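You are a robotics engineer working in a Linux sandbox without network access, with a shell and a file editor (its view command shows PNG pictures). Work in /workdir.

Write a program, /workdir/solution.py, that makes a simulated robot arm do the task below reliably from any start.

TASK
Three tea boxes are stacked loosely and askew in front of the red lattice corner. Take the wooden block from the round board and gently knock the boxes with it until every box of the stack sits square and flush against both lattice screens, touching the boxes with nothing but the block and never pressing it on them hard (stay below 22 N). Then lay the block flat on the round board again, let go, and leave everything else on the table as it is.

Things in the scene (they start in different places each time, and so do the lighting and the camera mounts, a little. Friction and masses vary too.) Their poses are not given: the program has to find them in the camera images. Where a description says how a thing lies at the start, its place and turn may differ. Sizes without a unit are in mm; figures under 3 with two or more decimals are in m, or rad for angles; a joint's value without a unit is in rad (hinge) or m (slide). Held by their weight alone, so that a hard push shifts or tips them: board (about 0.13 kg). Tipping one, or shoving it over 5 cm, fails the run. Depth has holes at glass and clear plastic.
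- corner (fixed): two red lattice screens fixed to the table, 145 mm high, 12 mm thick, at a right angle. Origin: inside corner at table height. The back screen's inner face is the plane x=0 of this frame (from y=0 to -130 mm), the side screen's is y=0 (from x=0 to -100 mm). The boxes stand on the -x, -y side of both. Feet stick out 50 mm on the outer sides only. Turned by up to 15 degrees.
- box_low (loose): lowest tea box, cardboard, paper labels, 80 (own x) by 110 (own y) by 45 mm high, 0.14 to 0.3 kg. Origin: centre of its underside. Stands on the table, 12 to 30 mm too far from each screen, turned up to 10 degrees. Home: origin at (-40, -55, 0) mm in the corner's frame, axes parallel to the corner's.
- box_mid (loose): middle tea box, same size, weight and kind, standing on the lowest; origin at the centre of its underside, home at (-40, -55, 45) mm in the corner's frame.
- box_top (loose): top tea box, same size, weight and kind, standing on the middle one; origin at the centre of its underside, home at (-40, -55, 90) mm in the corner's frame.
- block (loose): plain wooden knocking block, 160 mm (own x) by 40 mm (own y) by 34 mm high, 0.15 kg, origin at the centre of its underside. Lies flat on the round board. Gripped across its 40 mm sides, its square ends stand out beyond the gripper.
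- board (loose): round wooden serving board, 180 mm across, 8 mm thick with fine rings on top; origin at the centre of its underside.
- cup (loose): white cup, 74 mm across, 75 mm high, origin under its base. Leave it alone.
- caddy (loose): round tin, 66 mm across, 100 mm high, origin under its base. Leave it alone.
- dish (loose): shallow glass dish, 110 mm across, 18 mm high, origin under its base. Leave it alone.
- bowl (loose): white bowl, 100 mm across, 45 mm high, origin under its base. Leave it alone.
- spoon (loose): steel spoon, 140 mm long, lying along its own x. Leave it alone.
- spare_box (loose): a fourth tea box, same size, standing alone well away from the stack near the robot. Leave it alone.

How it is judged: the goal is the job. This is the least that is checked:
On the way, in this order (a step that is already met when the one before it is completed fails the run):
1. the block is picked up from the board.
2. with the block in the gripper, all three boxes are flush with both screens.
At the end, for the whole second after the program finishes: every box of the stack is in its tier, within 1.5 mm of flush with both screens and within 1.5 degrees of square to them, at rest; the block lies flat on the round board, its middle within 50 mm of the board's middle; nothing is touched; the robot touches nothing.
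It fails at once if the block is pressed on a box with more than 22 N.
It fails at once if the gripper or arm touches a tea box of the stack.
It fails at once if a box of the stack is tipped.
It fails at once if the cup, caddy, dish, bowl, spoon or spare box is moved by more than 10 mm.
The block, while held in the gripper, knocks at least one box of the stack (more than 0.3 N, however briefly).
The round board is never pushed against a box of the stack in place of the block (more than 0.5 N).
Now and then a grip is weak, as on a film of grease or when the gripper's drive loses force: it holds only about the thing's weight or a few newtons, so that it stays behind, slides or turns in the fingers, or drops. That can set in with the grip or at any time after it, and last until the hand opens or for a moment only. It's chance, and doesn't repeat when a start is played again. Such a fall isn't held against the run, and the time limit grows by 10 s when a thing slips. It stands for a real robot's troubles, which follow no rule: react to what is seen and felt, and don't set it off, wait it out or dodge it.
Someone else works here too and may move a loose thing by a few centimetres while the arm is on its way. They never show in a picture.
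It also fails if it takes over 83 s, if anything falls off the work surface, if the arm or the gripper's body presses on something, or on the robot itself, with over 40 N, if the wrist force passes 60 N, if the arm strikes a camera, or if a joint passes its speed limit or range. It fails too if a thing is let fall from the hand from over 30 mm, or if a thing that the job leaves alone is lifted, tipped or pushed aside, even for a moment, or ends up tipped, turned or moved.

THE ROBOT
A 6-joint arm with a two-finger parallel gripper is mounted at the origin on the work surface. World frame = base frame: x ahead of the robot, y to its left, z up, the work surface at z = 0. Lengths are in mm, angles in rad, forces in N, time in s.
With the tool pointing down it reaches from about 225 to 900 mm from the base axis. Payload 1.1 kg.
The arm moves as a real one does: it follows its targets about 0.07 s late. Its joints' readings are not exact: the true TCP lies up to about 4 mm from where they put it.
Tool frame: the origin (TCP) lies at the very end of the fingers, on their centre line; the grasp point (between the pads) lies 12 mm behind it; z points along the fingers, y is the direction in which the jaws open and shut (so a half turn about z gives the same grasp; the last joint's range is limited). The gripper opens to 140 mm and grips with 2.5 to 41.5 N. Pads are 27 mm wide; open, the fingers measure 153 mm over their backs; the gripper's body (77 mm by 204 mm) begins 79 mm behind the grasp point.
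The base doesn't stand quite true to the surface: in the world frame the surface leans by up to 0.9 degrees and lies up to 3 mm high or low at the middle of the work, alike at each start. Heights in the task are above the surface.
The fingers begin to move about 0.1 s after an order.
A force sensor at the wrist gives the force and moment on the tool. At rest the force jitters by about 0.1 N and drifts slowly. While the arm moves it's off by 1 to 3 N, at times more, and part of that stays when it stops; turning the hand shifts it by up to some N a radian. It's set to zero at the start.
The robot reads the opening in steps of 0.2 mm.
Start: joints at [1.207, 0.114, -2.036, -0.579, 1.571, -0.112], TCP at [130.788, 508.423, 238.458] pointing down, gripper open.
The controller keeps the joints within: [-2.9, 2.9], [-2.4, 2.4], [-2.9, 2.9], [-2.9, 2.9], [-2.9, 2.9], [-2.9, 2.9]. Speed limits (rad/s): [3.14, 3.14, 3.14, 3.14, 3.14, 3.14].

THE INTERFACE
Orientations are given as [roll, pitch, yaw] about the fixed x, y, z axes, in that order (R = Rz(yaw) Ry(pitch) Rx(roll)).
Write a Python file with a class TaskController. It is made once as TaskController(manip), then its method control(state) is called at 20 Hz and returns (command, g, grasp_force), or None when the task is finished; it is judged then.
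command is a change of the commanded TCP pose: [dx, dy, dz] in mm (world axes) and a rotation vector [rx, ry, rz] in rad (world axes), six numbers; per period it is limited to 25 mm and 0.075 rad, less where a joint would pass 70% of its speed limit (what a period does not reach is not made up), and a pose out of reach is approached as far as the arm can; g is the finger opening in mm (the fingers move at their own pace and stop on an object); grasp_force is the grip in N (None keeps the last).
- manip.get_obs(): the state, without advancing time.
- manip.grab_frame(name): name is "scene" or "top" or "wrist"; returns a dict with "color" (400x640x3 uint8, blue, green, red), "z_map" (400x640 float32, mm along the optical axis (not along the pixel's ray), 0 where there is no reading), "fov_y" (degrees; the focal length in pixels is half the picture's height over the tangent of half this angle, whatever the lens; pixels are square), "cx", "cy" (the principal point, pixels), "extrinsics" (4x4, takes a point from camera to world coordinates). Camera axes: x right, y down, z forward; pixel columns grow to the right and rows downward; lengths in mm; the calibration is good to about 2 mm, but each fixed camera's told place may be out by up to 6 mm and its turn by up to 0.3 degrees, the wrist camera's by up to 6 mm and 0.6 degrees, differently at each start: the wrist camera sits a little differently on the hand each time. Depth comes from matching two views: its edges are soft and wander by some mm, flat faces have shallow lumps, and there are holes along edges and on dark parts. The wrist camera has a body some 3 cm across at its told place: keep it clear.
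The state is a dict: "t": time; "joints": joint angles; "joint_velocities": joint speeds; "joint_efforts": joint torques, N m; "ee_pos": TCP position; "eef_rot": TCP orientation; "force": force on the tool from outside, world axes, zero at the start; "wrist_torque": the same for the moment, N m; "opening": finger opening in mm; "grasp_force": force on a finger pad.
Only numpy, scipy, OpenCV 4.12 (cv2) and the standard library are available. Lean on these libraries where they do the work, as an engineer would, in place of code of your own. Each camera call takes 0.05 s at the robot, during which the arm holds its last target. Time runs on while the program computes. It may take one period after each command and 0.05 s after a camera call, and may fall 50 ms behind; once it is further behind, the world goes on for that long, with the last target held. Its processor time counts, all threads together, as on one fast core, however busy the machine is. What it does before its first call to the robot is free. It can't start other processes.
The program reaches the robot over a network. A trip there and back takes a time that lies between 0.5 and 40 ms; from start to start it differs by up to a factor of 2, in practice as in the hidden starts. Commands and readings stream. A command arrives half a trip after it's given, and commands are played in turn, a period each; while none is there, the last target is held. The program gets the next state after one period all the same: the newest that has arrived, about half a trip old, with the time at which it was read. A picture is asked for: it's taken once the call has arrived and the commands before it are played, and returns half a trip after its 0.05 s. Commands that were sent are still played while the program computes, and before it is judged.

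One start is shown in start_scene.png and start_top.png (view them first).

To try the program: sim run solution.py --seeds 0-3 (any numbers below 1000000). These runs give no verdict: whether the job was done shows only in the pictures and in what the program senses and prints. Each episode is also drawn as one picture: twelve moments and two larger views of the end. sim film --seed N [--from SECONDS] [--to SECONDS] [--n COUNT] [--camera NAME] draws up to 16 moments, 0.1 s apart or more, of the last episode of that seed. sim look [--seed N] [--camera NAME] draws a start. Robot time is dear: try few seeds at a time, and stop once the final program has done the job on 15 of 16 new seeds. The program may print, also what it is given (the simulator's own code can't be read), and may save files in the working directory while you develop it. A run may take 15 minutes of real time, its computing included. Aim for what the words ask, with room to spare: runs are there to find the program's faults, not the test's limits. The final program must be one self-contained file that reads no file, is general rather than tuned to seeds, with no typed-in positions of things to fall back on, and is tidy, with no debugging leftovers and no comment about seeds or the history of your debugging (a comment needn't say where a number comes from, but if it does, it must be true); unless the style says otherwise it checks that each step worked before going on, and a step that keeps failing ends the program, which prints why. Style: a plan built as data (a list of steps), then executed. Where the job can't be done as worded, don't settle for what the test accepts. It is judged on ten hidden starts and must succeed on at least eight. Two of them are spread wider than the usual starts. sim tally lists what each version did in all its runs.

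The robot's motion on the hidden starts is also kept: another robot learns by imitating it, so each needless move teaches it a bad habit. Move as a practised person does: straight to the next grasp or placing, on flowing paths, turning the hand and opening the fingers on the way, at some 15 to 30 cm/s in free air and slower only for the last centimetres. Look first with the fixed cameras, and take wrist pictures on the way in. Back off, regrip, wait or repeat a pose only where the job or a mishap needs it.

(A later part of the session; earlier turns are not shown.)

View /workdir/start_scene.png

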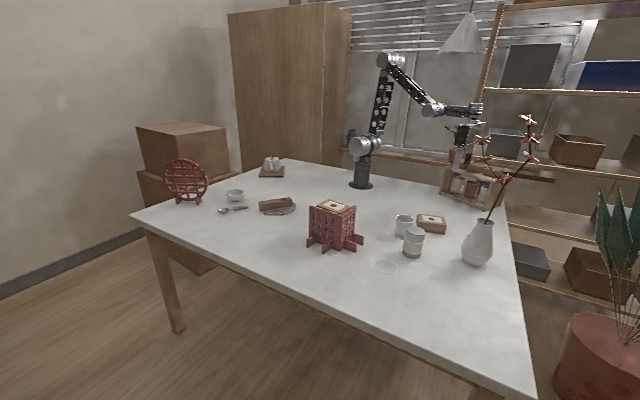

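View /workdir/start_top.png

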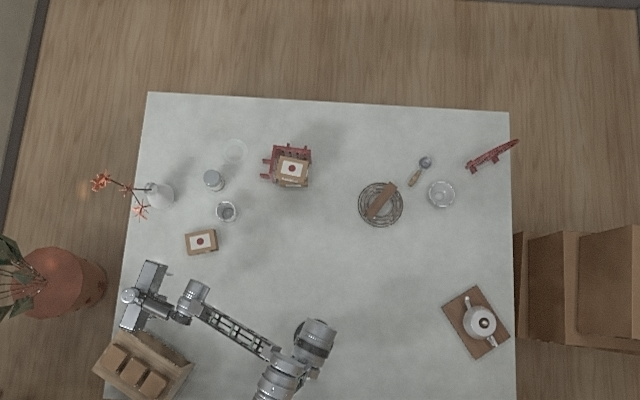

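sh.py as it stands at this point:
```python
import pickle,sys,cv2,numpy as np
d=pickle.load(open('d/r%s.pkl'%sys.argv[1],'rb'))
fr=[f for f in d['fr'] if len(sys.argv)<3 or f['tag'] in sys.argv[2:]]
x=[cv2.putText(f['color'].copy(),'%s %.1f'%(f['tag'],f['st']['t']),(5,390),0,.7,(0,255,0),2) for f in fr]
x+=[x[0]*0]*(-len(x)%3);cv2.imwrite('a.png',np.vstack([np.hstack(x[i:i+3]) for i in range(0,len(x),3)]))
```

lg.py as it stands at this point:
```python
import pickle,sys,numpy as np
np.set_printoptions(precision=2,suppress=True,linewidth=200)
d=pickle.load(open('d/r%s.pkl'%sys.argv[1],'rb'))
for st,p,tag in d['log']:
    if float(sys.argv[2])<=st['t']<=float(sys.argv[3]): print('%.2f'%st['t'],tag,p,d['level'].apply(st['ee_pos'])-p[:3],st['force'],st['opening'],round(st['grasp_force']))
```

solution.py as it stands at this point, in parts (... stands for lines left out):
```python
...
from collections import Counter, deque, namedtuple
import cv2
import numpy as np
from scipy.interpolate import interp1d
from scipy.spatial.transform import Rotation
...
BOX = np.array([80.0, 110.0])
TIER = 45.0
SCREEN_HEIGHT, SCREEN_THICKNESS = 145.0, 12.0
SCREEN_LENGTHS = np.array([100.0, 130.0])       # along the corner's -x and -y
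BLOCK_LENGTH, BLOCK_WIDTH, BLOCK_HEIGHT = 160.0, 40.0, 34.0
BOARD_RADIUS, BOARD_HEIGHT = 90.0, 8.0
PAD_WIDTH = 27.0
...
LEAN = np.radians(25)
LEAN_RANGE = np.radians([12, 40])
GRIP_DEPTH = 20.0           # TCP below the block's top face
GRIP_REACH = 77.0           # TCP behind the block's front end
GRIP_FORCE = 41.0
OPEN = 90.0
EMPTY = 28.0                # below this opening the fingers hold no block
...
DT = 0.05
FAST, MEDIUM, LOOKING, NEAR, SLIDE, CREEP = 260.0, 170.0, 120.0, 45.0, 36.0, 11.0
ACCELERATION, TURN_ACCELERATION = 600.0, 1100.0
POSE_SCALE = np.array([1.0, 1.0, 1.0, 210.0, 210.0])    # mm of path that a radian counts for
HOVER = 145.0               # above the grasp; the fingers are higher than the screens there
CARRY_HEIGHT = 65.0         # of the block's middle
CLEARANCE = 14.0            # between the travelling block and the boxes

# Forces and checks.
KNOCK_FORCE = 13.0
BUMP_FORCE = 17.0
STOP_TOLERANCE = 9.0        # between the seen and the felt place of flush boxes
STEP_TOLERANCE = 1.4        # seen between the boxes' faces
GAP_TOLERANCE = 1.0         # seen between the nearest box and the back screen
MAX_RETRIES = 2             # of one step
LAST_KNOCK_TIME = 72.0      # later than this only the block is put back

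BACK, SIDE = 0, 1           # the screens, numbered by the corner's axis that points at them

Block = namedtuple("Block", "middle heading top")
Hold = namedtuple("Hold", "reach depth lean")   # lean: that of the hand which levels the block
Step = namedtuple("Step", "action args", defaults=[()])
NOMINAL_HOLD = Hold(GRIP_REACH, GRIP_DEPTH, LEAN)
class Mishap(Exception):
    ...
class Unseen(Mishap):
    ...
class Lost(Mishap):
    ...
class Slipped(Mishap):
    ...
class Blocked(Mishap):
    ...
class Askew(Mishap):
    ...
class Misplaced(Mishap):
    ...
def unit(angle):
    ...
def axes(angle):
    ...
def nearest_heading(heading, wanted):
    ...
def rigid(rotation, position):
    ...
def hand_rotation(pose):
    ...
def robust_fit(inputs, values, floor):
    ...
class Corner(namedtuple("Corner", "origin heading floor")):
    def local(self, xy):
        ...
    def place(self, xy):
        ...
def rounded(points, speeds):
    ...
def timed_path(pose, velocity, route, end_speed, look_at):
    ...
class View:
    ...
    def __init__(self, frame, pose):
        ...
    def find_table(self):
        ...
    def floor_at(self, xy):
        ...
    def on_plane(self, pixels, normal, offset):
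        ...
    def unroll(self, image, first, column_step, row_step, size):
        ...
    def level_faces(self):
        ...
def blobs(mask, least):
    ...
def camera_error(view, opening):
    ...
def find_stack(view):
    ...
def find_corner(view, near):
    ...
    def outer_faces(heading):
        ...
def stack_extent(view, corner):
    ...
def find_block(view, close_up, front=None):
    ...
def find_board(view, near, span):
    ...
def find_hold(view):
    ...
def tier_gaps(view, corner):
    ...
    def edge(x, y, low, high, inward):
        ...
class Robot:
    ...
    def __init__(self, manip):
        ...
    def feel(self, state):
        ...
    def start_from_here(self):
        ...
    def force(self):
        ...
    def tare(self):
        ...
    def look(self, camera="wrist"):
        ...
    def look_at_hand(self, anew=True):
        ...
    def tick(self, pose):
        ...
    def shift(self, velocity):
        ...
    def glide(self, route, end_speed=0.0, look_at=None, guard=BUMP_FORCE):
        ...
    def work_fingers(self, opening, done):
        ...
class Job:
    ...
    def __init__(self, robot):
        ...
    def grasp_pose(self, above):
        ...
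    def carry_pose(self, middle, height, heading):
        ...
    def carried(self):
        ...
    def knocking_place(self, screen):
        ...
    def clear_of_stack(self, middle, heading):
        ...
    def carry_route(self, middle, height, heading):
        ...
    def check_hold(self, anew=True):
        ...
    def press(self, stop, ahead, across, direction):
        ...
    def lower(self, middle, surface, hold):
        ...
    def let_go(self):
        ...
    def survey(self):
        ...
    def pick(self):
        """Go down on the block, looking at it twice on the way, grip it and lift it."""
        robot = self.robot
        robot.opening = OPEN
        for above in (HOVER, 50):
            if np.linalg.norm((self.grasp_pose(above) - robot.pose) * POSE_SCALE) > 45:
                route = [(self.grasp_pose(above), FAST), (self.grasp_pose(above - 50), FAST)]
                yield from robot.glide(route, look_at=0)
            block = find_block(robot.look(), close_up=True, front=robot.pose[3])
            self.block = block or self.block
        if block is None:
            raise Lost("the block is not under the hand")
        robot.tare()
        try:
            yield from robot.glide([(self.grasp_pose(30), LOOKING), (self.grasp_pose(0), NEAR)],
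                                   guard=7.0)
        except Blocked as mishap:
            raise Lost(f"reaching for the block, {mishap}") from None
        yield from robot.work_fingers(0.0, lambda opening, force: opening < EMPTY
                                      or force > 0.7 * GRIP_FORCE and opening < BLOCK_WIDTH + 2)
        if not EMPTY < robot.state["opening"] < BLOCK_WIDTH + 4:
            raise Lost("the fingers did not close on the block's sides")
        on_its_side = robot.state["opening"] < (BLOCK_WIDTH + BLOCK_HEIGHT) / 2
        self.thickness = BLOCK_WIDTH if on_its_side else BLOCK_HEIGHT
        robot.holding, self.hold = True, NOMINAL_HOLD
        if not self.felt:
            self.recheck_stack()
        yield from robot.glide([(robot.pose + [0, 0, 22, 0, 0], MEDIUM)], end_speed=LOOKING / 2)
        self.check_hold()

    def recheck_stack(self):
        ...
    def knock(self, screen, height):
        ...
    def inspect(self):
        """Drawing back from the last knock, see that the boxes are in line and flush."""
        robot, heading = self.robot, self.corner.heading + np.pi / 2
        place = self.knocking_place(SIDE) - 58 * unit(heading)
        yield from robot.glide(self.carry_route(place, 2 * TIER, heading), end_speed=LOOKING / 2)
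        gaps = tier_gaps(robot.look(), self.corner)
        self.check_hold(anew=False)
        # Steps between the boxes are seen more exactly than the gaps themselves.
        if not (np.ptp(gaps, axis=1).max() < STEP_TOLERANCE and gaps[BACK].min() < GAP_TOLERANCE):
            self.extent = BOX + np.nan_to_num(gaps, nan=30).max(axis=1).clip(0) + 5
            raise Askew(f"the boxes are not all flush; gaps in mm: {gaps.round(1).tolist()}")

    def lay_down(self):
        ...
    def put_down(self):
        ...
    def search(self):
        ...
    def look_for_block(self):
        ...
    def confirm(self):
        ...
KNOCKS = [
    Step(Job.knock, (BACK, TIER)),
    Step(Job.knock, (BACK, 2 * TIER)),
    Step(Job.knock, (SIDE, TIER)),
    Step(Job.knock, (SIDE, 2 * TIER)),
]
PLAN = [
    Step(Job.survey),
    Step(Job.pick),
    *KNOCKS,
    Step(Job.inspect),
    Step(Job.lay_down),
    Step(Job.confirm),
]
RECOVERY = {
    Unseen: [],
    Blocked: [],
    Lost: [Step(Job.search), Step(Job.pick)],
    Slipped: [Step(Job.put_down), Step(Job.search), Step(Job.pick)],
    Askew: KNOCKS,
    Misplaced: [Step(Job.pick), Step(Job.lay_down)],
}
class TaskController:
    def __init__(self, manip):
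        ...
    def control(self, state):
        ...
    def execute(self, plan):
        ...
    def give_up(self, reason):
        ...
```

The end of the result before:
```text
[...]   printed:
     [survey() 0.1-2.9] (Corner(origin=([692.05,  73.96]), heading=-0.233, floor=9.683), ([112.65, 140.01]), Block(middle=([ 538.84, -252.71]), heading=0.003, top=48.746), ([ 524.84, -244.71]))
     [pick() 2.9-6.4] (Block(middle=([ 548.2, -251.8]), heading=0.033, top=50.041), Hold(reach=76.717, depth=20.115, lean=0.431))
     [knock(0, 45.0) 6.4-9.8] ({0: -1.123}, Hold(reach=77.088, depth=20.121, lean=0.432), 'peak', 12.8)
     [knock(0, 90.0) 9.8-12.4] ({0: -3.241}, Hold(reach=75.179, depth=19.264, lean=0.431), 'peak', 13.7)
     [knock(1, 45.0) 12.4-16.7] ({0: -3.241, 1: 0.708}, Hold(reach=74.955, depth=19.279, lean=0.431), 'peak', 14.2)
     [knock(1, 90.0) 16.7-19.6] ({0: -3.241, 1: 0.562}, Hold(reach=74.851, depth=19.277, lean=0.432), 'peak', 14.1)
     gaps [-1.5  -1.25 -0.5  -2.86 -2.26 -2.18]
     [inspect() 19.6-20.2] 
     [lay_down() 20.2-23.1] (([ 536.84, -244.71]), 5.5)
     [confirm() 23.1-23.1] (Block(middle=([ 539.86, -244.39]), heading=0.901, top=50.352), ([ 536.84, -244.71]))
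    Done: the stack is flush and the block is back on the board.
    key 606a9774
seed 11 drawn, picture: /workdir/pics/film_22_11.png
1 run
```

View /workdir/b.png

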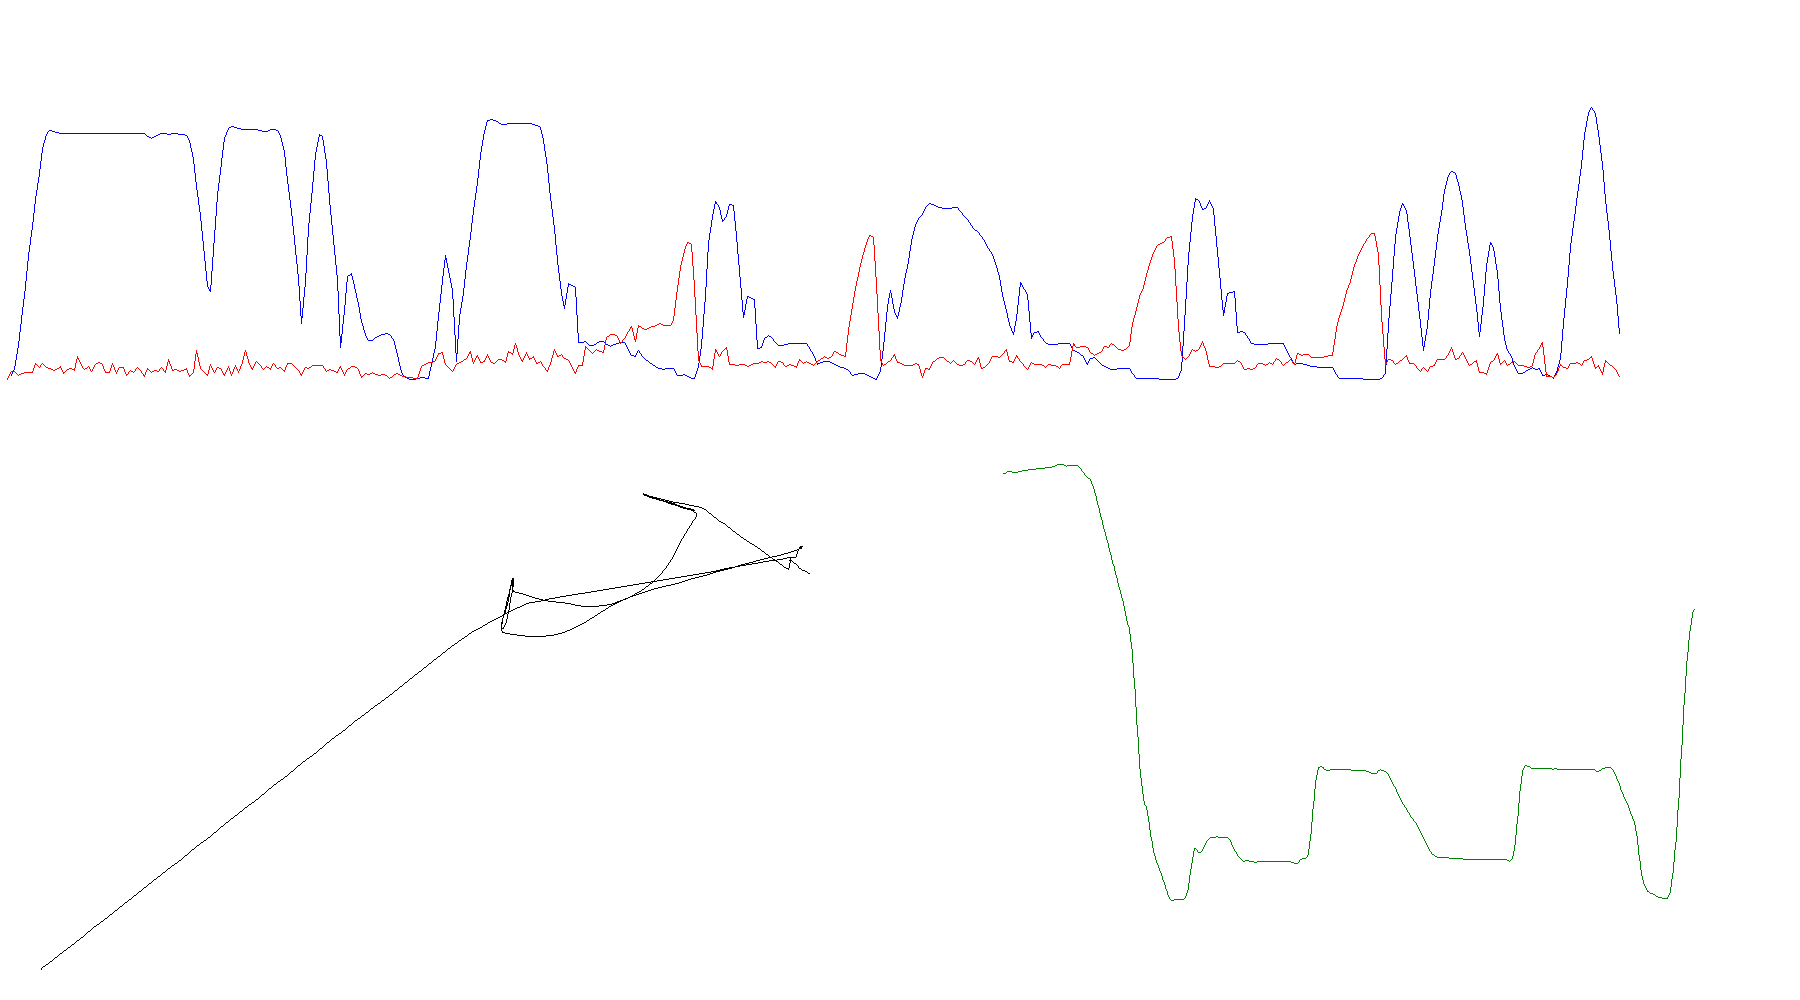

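```bash
cd /workdir; python3 - <<'E'
s=open('solution.py').read()
s=s.replace('''        if not (np.ptp(gaps, axis=1).max() < STEP_TOLERANCE and gaps[BACK].min() < GAP_TOLERANCE):''','''        if not (np.abs(np.diff(gaps)).max() < STEP_TOLERANCE and gaps[BACK].min() < GAP_TOLERANCE):''')
s=s.replace("STEP_TOLERANCE = 1.4        # seen between the boxes' faces","STEP_TOLERANCE = 1.3        # seen between the faces of neighbouring boxes")
s=s.replace("MEDIUM)], end_speed=LOOKING / 2)","MEDIUM)], end_speed=NEAR)")
open('solution.py','w').write(s)
E
mv d/r*.pkl old; mk(){ (cat solution.py; echo "INJ=$1"; cat devtail.py) > dev.py; }; mk "('weak',0)"; sim run dev.py --seeds 12;  mk "('weak',17.5)"; sim run dev.py --seeds 13; mk "('drop',11.8)"; sim run dev.py --seeds 14; mk "('drop',7.2)"; sim run dev.py --seeds 15
```

```text
seed 12: ran (35.31 s, 0.15 s of it while the program computed)
  peaks (forces smoothed over 0.04 s; joint_speed as a share of its limit): {'wrist_N': 13.76, 'joint_speed': 0.47}
  printed:
     [survey() 0.1-2.3] (Corner(origin=([661.76, 253.2 ]), heading=-0.156, floor=3.446), ([110.79, 141.84]), Block(middle=([ 488.76, -171.51]), heading=0.186, top=42.717), ([ 482.76, -179.51]))
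    INJECT weak 5.7583
     [pick() 2.3-6.1] (Block(middle=([ 489.86, -172.72]), heading=0.147, top=47.367), Hold(reach=76.511, depth=20.152, lean=0.438))
     [knock(0, 45.0) 6.1-10.6] ({}, Hold(reach=76.638, depth=20.168, lean=0.438), 'peak', 5.6)
    knock at 10.6 s: the block is sliding in the fingers
     [put_down() 10.6-12.2] 
     [search() 12.2-13.4] 
     [pick() 13.4-15.9] (Block(middle=([432.98, 207.88]), heading=-0.157, top=38.211), Hold(reach=77.075, depth=20.141, lean=0.439))
     [knock(0, 45.0) 15.9-19.4] ({0: -3.387}, Hold(reach=76.725, depth=20.125, lean=0.439), 'peak', 13.9)
     [knock(0, 90.0) 19.4-23.6] ({0: -2.918}, Hold(reach=77.130, depth=20.125, lean=0.438), 'peak', 14.7)
     [knock(1, 45.0) 23.6-27.3] ({0: -2.918, 1: -4.559}, Hold(reach=77.212, depth=20.133, lean=0.438), 'peak', 13.7)
     [knock(1, 90.0) 27.3-30.0] ({0: -2.918, 1: -4.709}, Hold(reach=76.940, depth=20.105, lean=0.438), 'peak', 14.0)
     gaps [-0.75 -1.25 -1.    2.5   2.68  2.26]
     [inspect() 30.0-30.6] 
     [lay_down() 30.6-33.8] (([ 482.76, -183.51]), 7.4)
     [confirm() 33.8-33.8] (Block(middle=([ 484.52, -181.81]), heading=0.918, top=47.519), ([ 482.76, -183.51]))
    Done: the stack is flush and the block is back on the board.
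    key 892615af
seed 12 drawn, picture: /workdir/pics/film_23_12.png
1 run
seed 13: ran (33.36 s, 0.11 s of it while the program computed)
  peaks (forces smoothed over 0.04 s; joint_speed as a share of its limit): {'wrist_N': 14.34, 'joint_speed': 0.48}
  printed:
     [survey() 0.1-2.5] (Corner(origin=([648.6 , 178.42]), heading=-0.115, floor=5.336), ([114.3, 132.8]), Block(middle=([ 323.42, -296.39]), heading=0.064, top=57.649), ([ 331.42, -304.39]))
     [pick() 2.5-6.7] (Block(middle=([ 319.67, -300.35]), heading=0.049, top=47.424), Hold(reach=76.559, depth=19.696, lean=0.434))
     [knock(0, 45.0) 6.7-10.4] ({0: -2.915}, Hold(reach=76.530, depth=19.660, lean=0.433), 'peak', 11.7)
     [knock(0, 90.0) 10.4-13.1] ({0: -2.769}, Hold(reach=76.508, depth=19.684, lean=0.433), 'peak', 14.5)
     [knock(1, 45.0) 13.1-16.8] ({0: -2.769, 1: -2.351}, Hold(reach=76.603, depth=19.659, lean=0.434), 'peak', 15.0)
    INJECT weak 17.525
     [knock(1, 90.0) 16.8-19.8] ({0: -2.769, 1: -2.351}, Hold(reach=76.157, depth=19.533, lean=0.434), 'peak', 14.4)
    knock at 19.8 s: the block gave way instead of pressing the boxes home
     [put_down() 19.8-21.7] 
     [search() 21.7-22.9] 
     [pick() 22.9-25.3] (Block(middle=([575.98, -50.65]), heading=1.454, top=38.010), Hold(reach=76.457, depth=20.172, lean=0.434))
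     [knock(1, 90.0) 25.3-27.6] ({0: -2.769, 1: -2.333}, Hold(reach=76.274, depth=20.191, lean=0.434), 'peak', 13.9)
     gaps [-1.75 -1.75 -1.75  0.48  0.77  0.92]
     [inspect() 27.6-28.1] 
     [lay_down() 28.1-31.9] (([ 329.42, -308.39]), 15.1)
     [confirm() 31.9-31.9] (Block(middle=([ 332.62, -307.11]), heading=0.901, top=48.141), ([ 331.42, -308.39]))
    Done: the stack is flush and the block is back on the board.
    key 62c8c23a
seed 13 drawn, picture: /workdir/pics/film_24_13.png
1 run
seed 14: ran (30.48 s, 0.1 s of it while the program computed)
  peaks (forces smoothed over 0.04 s; joint_speed as a share of its limit): {'wrist_N': 14.64, 'joint_speed': 0.45}
  printed:
     [survey() 0.1-3.0] (Corner(origin=([636.8 ,  29.97]), heading=0.185, floor=7.065), ([107.71, 130.35]), Block(middle=([ 431.39, -335.83]), heading=-0.314, top=51.753), ([ 433.39, -347.83]))
     [pick() 3.0-6.7] (Block(middle=([ 437.55, -340.92]), heading=-0.287, top=48.498), Hold(reach=77.218, depth=20.233, lean=0.431))
     [knock(0, 45.0) 6.7-10.0] ({0: -2.676}, Hold(reach=77.420, depth=20.197, lean=0.431), 'peak', 13.1)
    INJECT drop 11.8167
     [knock(0, 90.0) 10.0-12.3] ({0: -2.676}, Hold(reach=77.290, depth=20.205, lean=0.430), 'peak', 15.3)
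    knock at 12.3 s: the block fell out of the fingers
     [search() 12.3-13.5] 
     [pick() 13.5-15.9] (Block(middle=([490.03, -73.76]), heading=0.199, top=40.077), Hold(reach=72.840, depth=20.071, lean=0.431))
     [knock(0, 90.0) 15.9-18.5] ({0: -2.578}, Hold(reach=72.173, depth=20.089, lean=0.432), 'peak', 12.9)
     [knock(1, 45.0) 18.5-22.3] ({0: -2.578, 1: -2.553}, Hold(reach=72.325, depth=20.044, lean=0.432), 'peak', 14.0)
     [knock(1, 90.0) 22.3-24.9] ({0: -2.578, 1: -2.823}, Hold(reach=71.959, depth=20.042, lean=0.431), 'peak', 13.6)
     gaps [-1.5  -1.5  -1.5   0.37  0.77  0.54]
     [inspect() 24.9-25.5] 
     [lay_down() 25.5-29.0] (([ 439.39, -351.83]), 9.6)
     [confirm() 29.0-29.0] (Block(middle=([ 441.34, -350.52]), heading=0.892, top=48.793), ([ 439.39, -351.83]))
    Done: the stack is flush and the block is back on the board.
    key 18284cdc
seed 14 drawn, picture: /workdir/pics/film_25_14.png
1 run
seed 15: ran (32.15 s, 0.09 s of it while the program computed)
  peaks (forces smoothed over 0.04 s; joint_speed as a share of its limit): {'wrist_N': 14.06, 'joint_speed': 0.49}
  printed:
     [survey() 0.1-2.2] (Corner(origin=([629.28, 251.25]), heading=-0.216, floor=7.962), ([107.64, 137.03]), Block(middle=([ 430.05, -407.17]), heading=1.004, top=47.173), ([ 440.05, -415.17]))
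     [pick() 2.2-6.9] (Block(middle=([ 431.91, -412.22]), heading=1.009, top=51.502), Hold(reach=77.619, depth=20.299, lean=0.445))
    INJECT drop 7.2167
     [knock(0, 45.0) 6.9-7.7] ({}, Hold(reach=77.619, depth=20.299, lean=0.445), 'peak', 2.8)
    knock at 7.7 s: the block fell out of the fingers
     [search() 7.7-9.8] 
     [pick() 9.8-12.7] (Block(middle=([ 415.4 , -345.97]), heading=0.946, top=51.175), Hold(reach=77.282, depth=20.289, lean=0.444))
     [knock(0, 45.0) 12.7-17.1] ({0: -2.753}, Hold(reach=77.424, depth=20.296, lean=0.444), 'peak', 13.1)
     [knock(0, 90.0) 17.1-19.6] ({0: -2.975}, Hold(reach=77.454, depth=20.312, lean=0.444), 'peak', 14.1)
     [knock(1, 45.0) 19.6-23.4] ({0: -2.975, 1: -0.729}, Hold(reach=77.917, depth=20.300, lean=0.444), 'peak', 13.8)
     [knock(1, 90.0) 23.4-26.1] ({0: -2.975, 1: -1.416}, Hold(reach=77.062, depth=20.282, lean=0.444), 'peak', 13.9)
     gaps [-1.   -0.5  -0.5  -0.24 -0.52 -0.99]
     [inspect() 26.1-26.6] 
     [lay_down() 26.6-30.7] (([ 444.05, -421.17]), 7.5)
     [confirm() 30.7-30.7] (Block(middle=([ 444.89, -421.28]), heading=0.904, top=51.443), ([ 442.05, -419.17]))
    Done: the stack is flush and the block is back on the board.
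    key b821a21b
seed 15 drawn, picture: /workdir/pics/film_26_15.png
1 run
```

```bash
cd /workdir; python3 sh.py 18284cdc search pick; cp a.png b.png; python3 sh.py 892615af knock put_down search; python3 lg.py 892615af 21 23.7 | awk 'NR%2'; cat > cl.py <<'E'
import pickle,glob,sys
from solution import *
def boxd(P,c,h): return np.linalg.norm(np.maximum(np.abs(P-c)-h,0),axis=1)
for fn in sorted(sum([glob.glob(a) for a in sys.argv[1:]],[])):
    d=pickle.load(open(fn,'rb'));L=rigid(d['level'],0);c=Corner(*d['corner']);f=d['fr'][1]
    v=View(f,L@f['extrinsics']).find_table();h=cv2.medianBlur(v.height,3)
    m=v.valid&(h>22)&(h<125)&(v.points[...,0]>200)&(abs(v.points[...,1])<650)&(v.points[...,0]<900)
    P=v.points[m].copy();P[:,2]=h[m]+c.floor;l=c.local(P[:,:2]);b=find_block(v,False)
    P=P[~np.all((l>-175)&(l<80),1)&(np.linalg.norm(P[:,:2]-b.middle,axis=1)>105)]
    g=np.mgrid[-115:1:5,-145:1:5].reshape(2,-1).T;S=np.c_[c.origin+g@axes(c.heading).T,np.full(len(g),c.floor+135)]
    r=[]
    for st,p,tag in d['log'][25::2]:
        if tag=='audit':continue
        R=hand_rotation(p).as_matrix();Q=(P-p[:3])@R;B=(P-p[:3])@Rotation.from_euler('z',p[3]).as_matrix()
        r.append([boxd(Q,[0,0,-130],[38.5,102,39]).min(),boxd(B,[-3,0,-5],[80,28,20]).min(),boxd((S-p[:3])@R,[0,0,-130],[38.5,102,39]).min(),st['t']])
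    r=np.array(r);print(fn,'body/blk vs things, body vs stack',r[:,:3].min(0).round(),r[r[:,:3].argmin(0),3].round(1))
E
python3 cl.py 'd/r*.pkl' 'old/r*.pkl'
```

View /workdir/a.png

View /workdir/b.png

```text
21.04 knock [432.75 210.93  90.32  -0.16   0.44] [-2.17  0.48 -0.03] [-0.53  0.61 -1.1 ] 39.78 41
21.14 knock [436.31 210.37  90.32  -0.16   0.44] [-2.13  0.51  0.06] [-0.95  0.46 -1.44] 39.78 41
21.24 knock [439.86 209.8   90.32  -0.16   0.44] [-2.11  0.53  0.1 ] [-0.4   0.09 -1.29] 39.78 41
21.34 knock [443.42 209.24  90.32  -0.16   0.44] [-2.09  0.53  0.12] [-0.94  0.37 -0.55] 39.78 41
21.49 knock [446.97 208.68  90.32  -0.16   0.44] [-2.08  0.5   0.09] [-0.14  0.42 -1.55] 39.78 41
21.59 knock [450.53 208.11  90.32  -0.16   0.44] [-2.22  0.55  0.11] [-0.69 -0.29 -1.69] 39.78 41
21.69 knock [454.08 207.55  90.32  -0.16   0.44] [-2.07  0.56  0.16] [-0.58 -0.4  -1.29] 39.78 41
21.79 knock [457.64 206.99  90.32  -0.16   0.44] [-2.05  0.53  0.15] [-0.85  0.07 -1.02] 39.78 41
21.89 knock [461.2  206.43  90.32  -0.16   0.44] [-2.06  0.52  0.14] [-0.32  0.36 -1.59] 39.78 41
21.99 knock [464.75 205.86  90.32  -0.16   0.44] [-2.06  0.52  0.14] [-0.41  0.92 -0.83] 39.78 41
22.14 knock [468.31 205.3   90.32  -0.16   0.44] [-2.07  0.49  0.1 ] [-0.63  0.33 -1.42] 39.78 41
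22.24 knock [471.86 204.74  90.32  -0.16   0.44] [-2.22  0.55  0.11] [-0.27  0.46 -1.12] 39.78 41
22.34 knock [475.42 204.18  90.32  -0.16   0.44] [-2.06  0.56  0.16] [-1.02 -0.16 -1.26] 39.78 41
22.44 knock [478.98 203.61  90.32  -0.16   0.44] [-2.05  0.53  0.15] [-0.09  0.43 -1.22] 39.78 41
22.54 knock [482.3  203.09  90.32  -0.16   0.44] [-2.13  0.41 -0.05] [-1.26 -0.13 -1.5 ] 39.78 41
22.64 knock [484.7  202.71  90.32  -0.16   0.44] [-1.49  0.42 -0.03] [-1.18  0.47 -1.74] 39.78 41
22.79 knock [486.4  202.44  90.32  -0.16   0.44] [-1.05  0.34 -0.02] [-1.44  0.17 -1.17] 39.78 41
22.89 knock [487.62 202.25  90.32  -0.16   0.44] [-0.82  0.33  0.02] [-0.72  0.24 -1.55] 39.78 41
22.99 knock [488.71 202.08  90.32  -0.16   0.44] [-0.68  0.32  0.06] [-0.94  0.2  -1.39] 39.78 41
23.09 knock [489.79 201.9   90.32  -0.16   0.44] [-0.66  0.31  0.09] [-1.42  0.28 -1.35] 39.78 41
23.19 knock [490.88 201.73  90.32  -0.16   0.44] [-0.63  0.31  0.11] [-1.32  0.35 -1.69] 39.78 41
23.29 knock [491.97 201.56  90.32  -0.16   0.44] [-0.61  0.31  0.13] [-0.93  0.21 -1.44] 39.78 41
23.39 knock [493.05 201.39  90.32  -0.16   0.44] [-1.52  0.44 -0.26] [-7.96  0.46  1.36] 39.78 41
23.49 knock [494.14 201.22  90.32  -0.16   0.44] [-2.56  0.66 -0.78] [-10.78   0.6    2.17] 39.78 41
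23.59 knock [494.81 201.11  90.32  -0.16   0.44] [-3.2   0.83 -1.3 ] [-13.26   1.16   2.85] 39.78 41
23.69 knock [491.77 201.42  90.32  -0.16   0.44] [-0.17  0.51 -1.37] [-9.36  1.58  2.28] 39.78 41
d/r18284cdc.pkl body/blk vs things, body vs stack [66. 57. 38.] [27.8  5.3 22.2]
d/r62c8c23a.pkl body/blk vs things, body vs stack [139. 139.  44.] [29.  28.8 16.7]
d/r892615af.pkl body/blk vs things, body vs stack [47. 82. 35.] [15.2 19.1 10.6]
d/rb821a21b.pkl body/blk vs things, body vs stack [65. 51. 46.] [17.1 15.7 23.4]
old/r050a797a.pkl body/blk vs things, body vs stack [106. 144.  45.] [ 8.9  8.6 16.9]
old/r053a6443.pkl body/blk vs things, body vs stack [110.  99.  42.] [24.3  5.1 17.5]
old/r16aead95.pkl body/blk vs things, body vs stack [124. 111.  42.] [23.7 23.6 18.5]
old/r2618287b.pkl body/blk vs things, body vs stack [ 83. 106.  44.] [ 9.4  9.4 32.2]
old/r48752057.pkl body/blk vs things, body vs stack [ 93. 129.  45.] [23.8 22.3 10.9]
old/r606a9774.pkl body/blk vs things, body vs stack [154. 165.  28.] [21.9  1.5  7. ]
old/r6459982c.pkl body/blk vs things, body vs stack [152. 163.  43.] [70.4 68.6 56.6]
old/r8725e2fc.pkl body/blk vs things, body vs stack [100.  64.  44.] [24.3  5.5 10.7]
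old/rc1d570f6.pkl body/blk vs things, body vs stack [122.  77.  43.] [69.6 69.3 41.4]
old/rd48f6e55.pkl body/blk vs things, body vs stack [73. 69. 44.] [69.   5.4 24.6]
old/refeb1c7d.pkl body/blk vs things, body vs stack [133. 151.  41.] [23.3  5.3  7.6]
```

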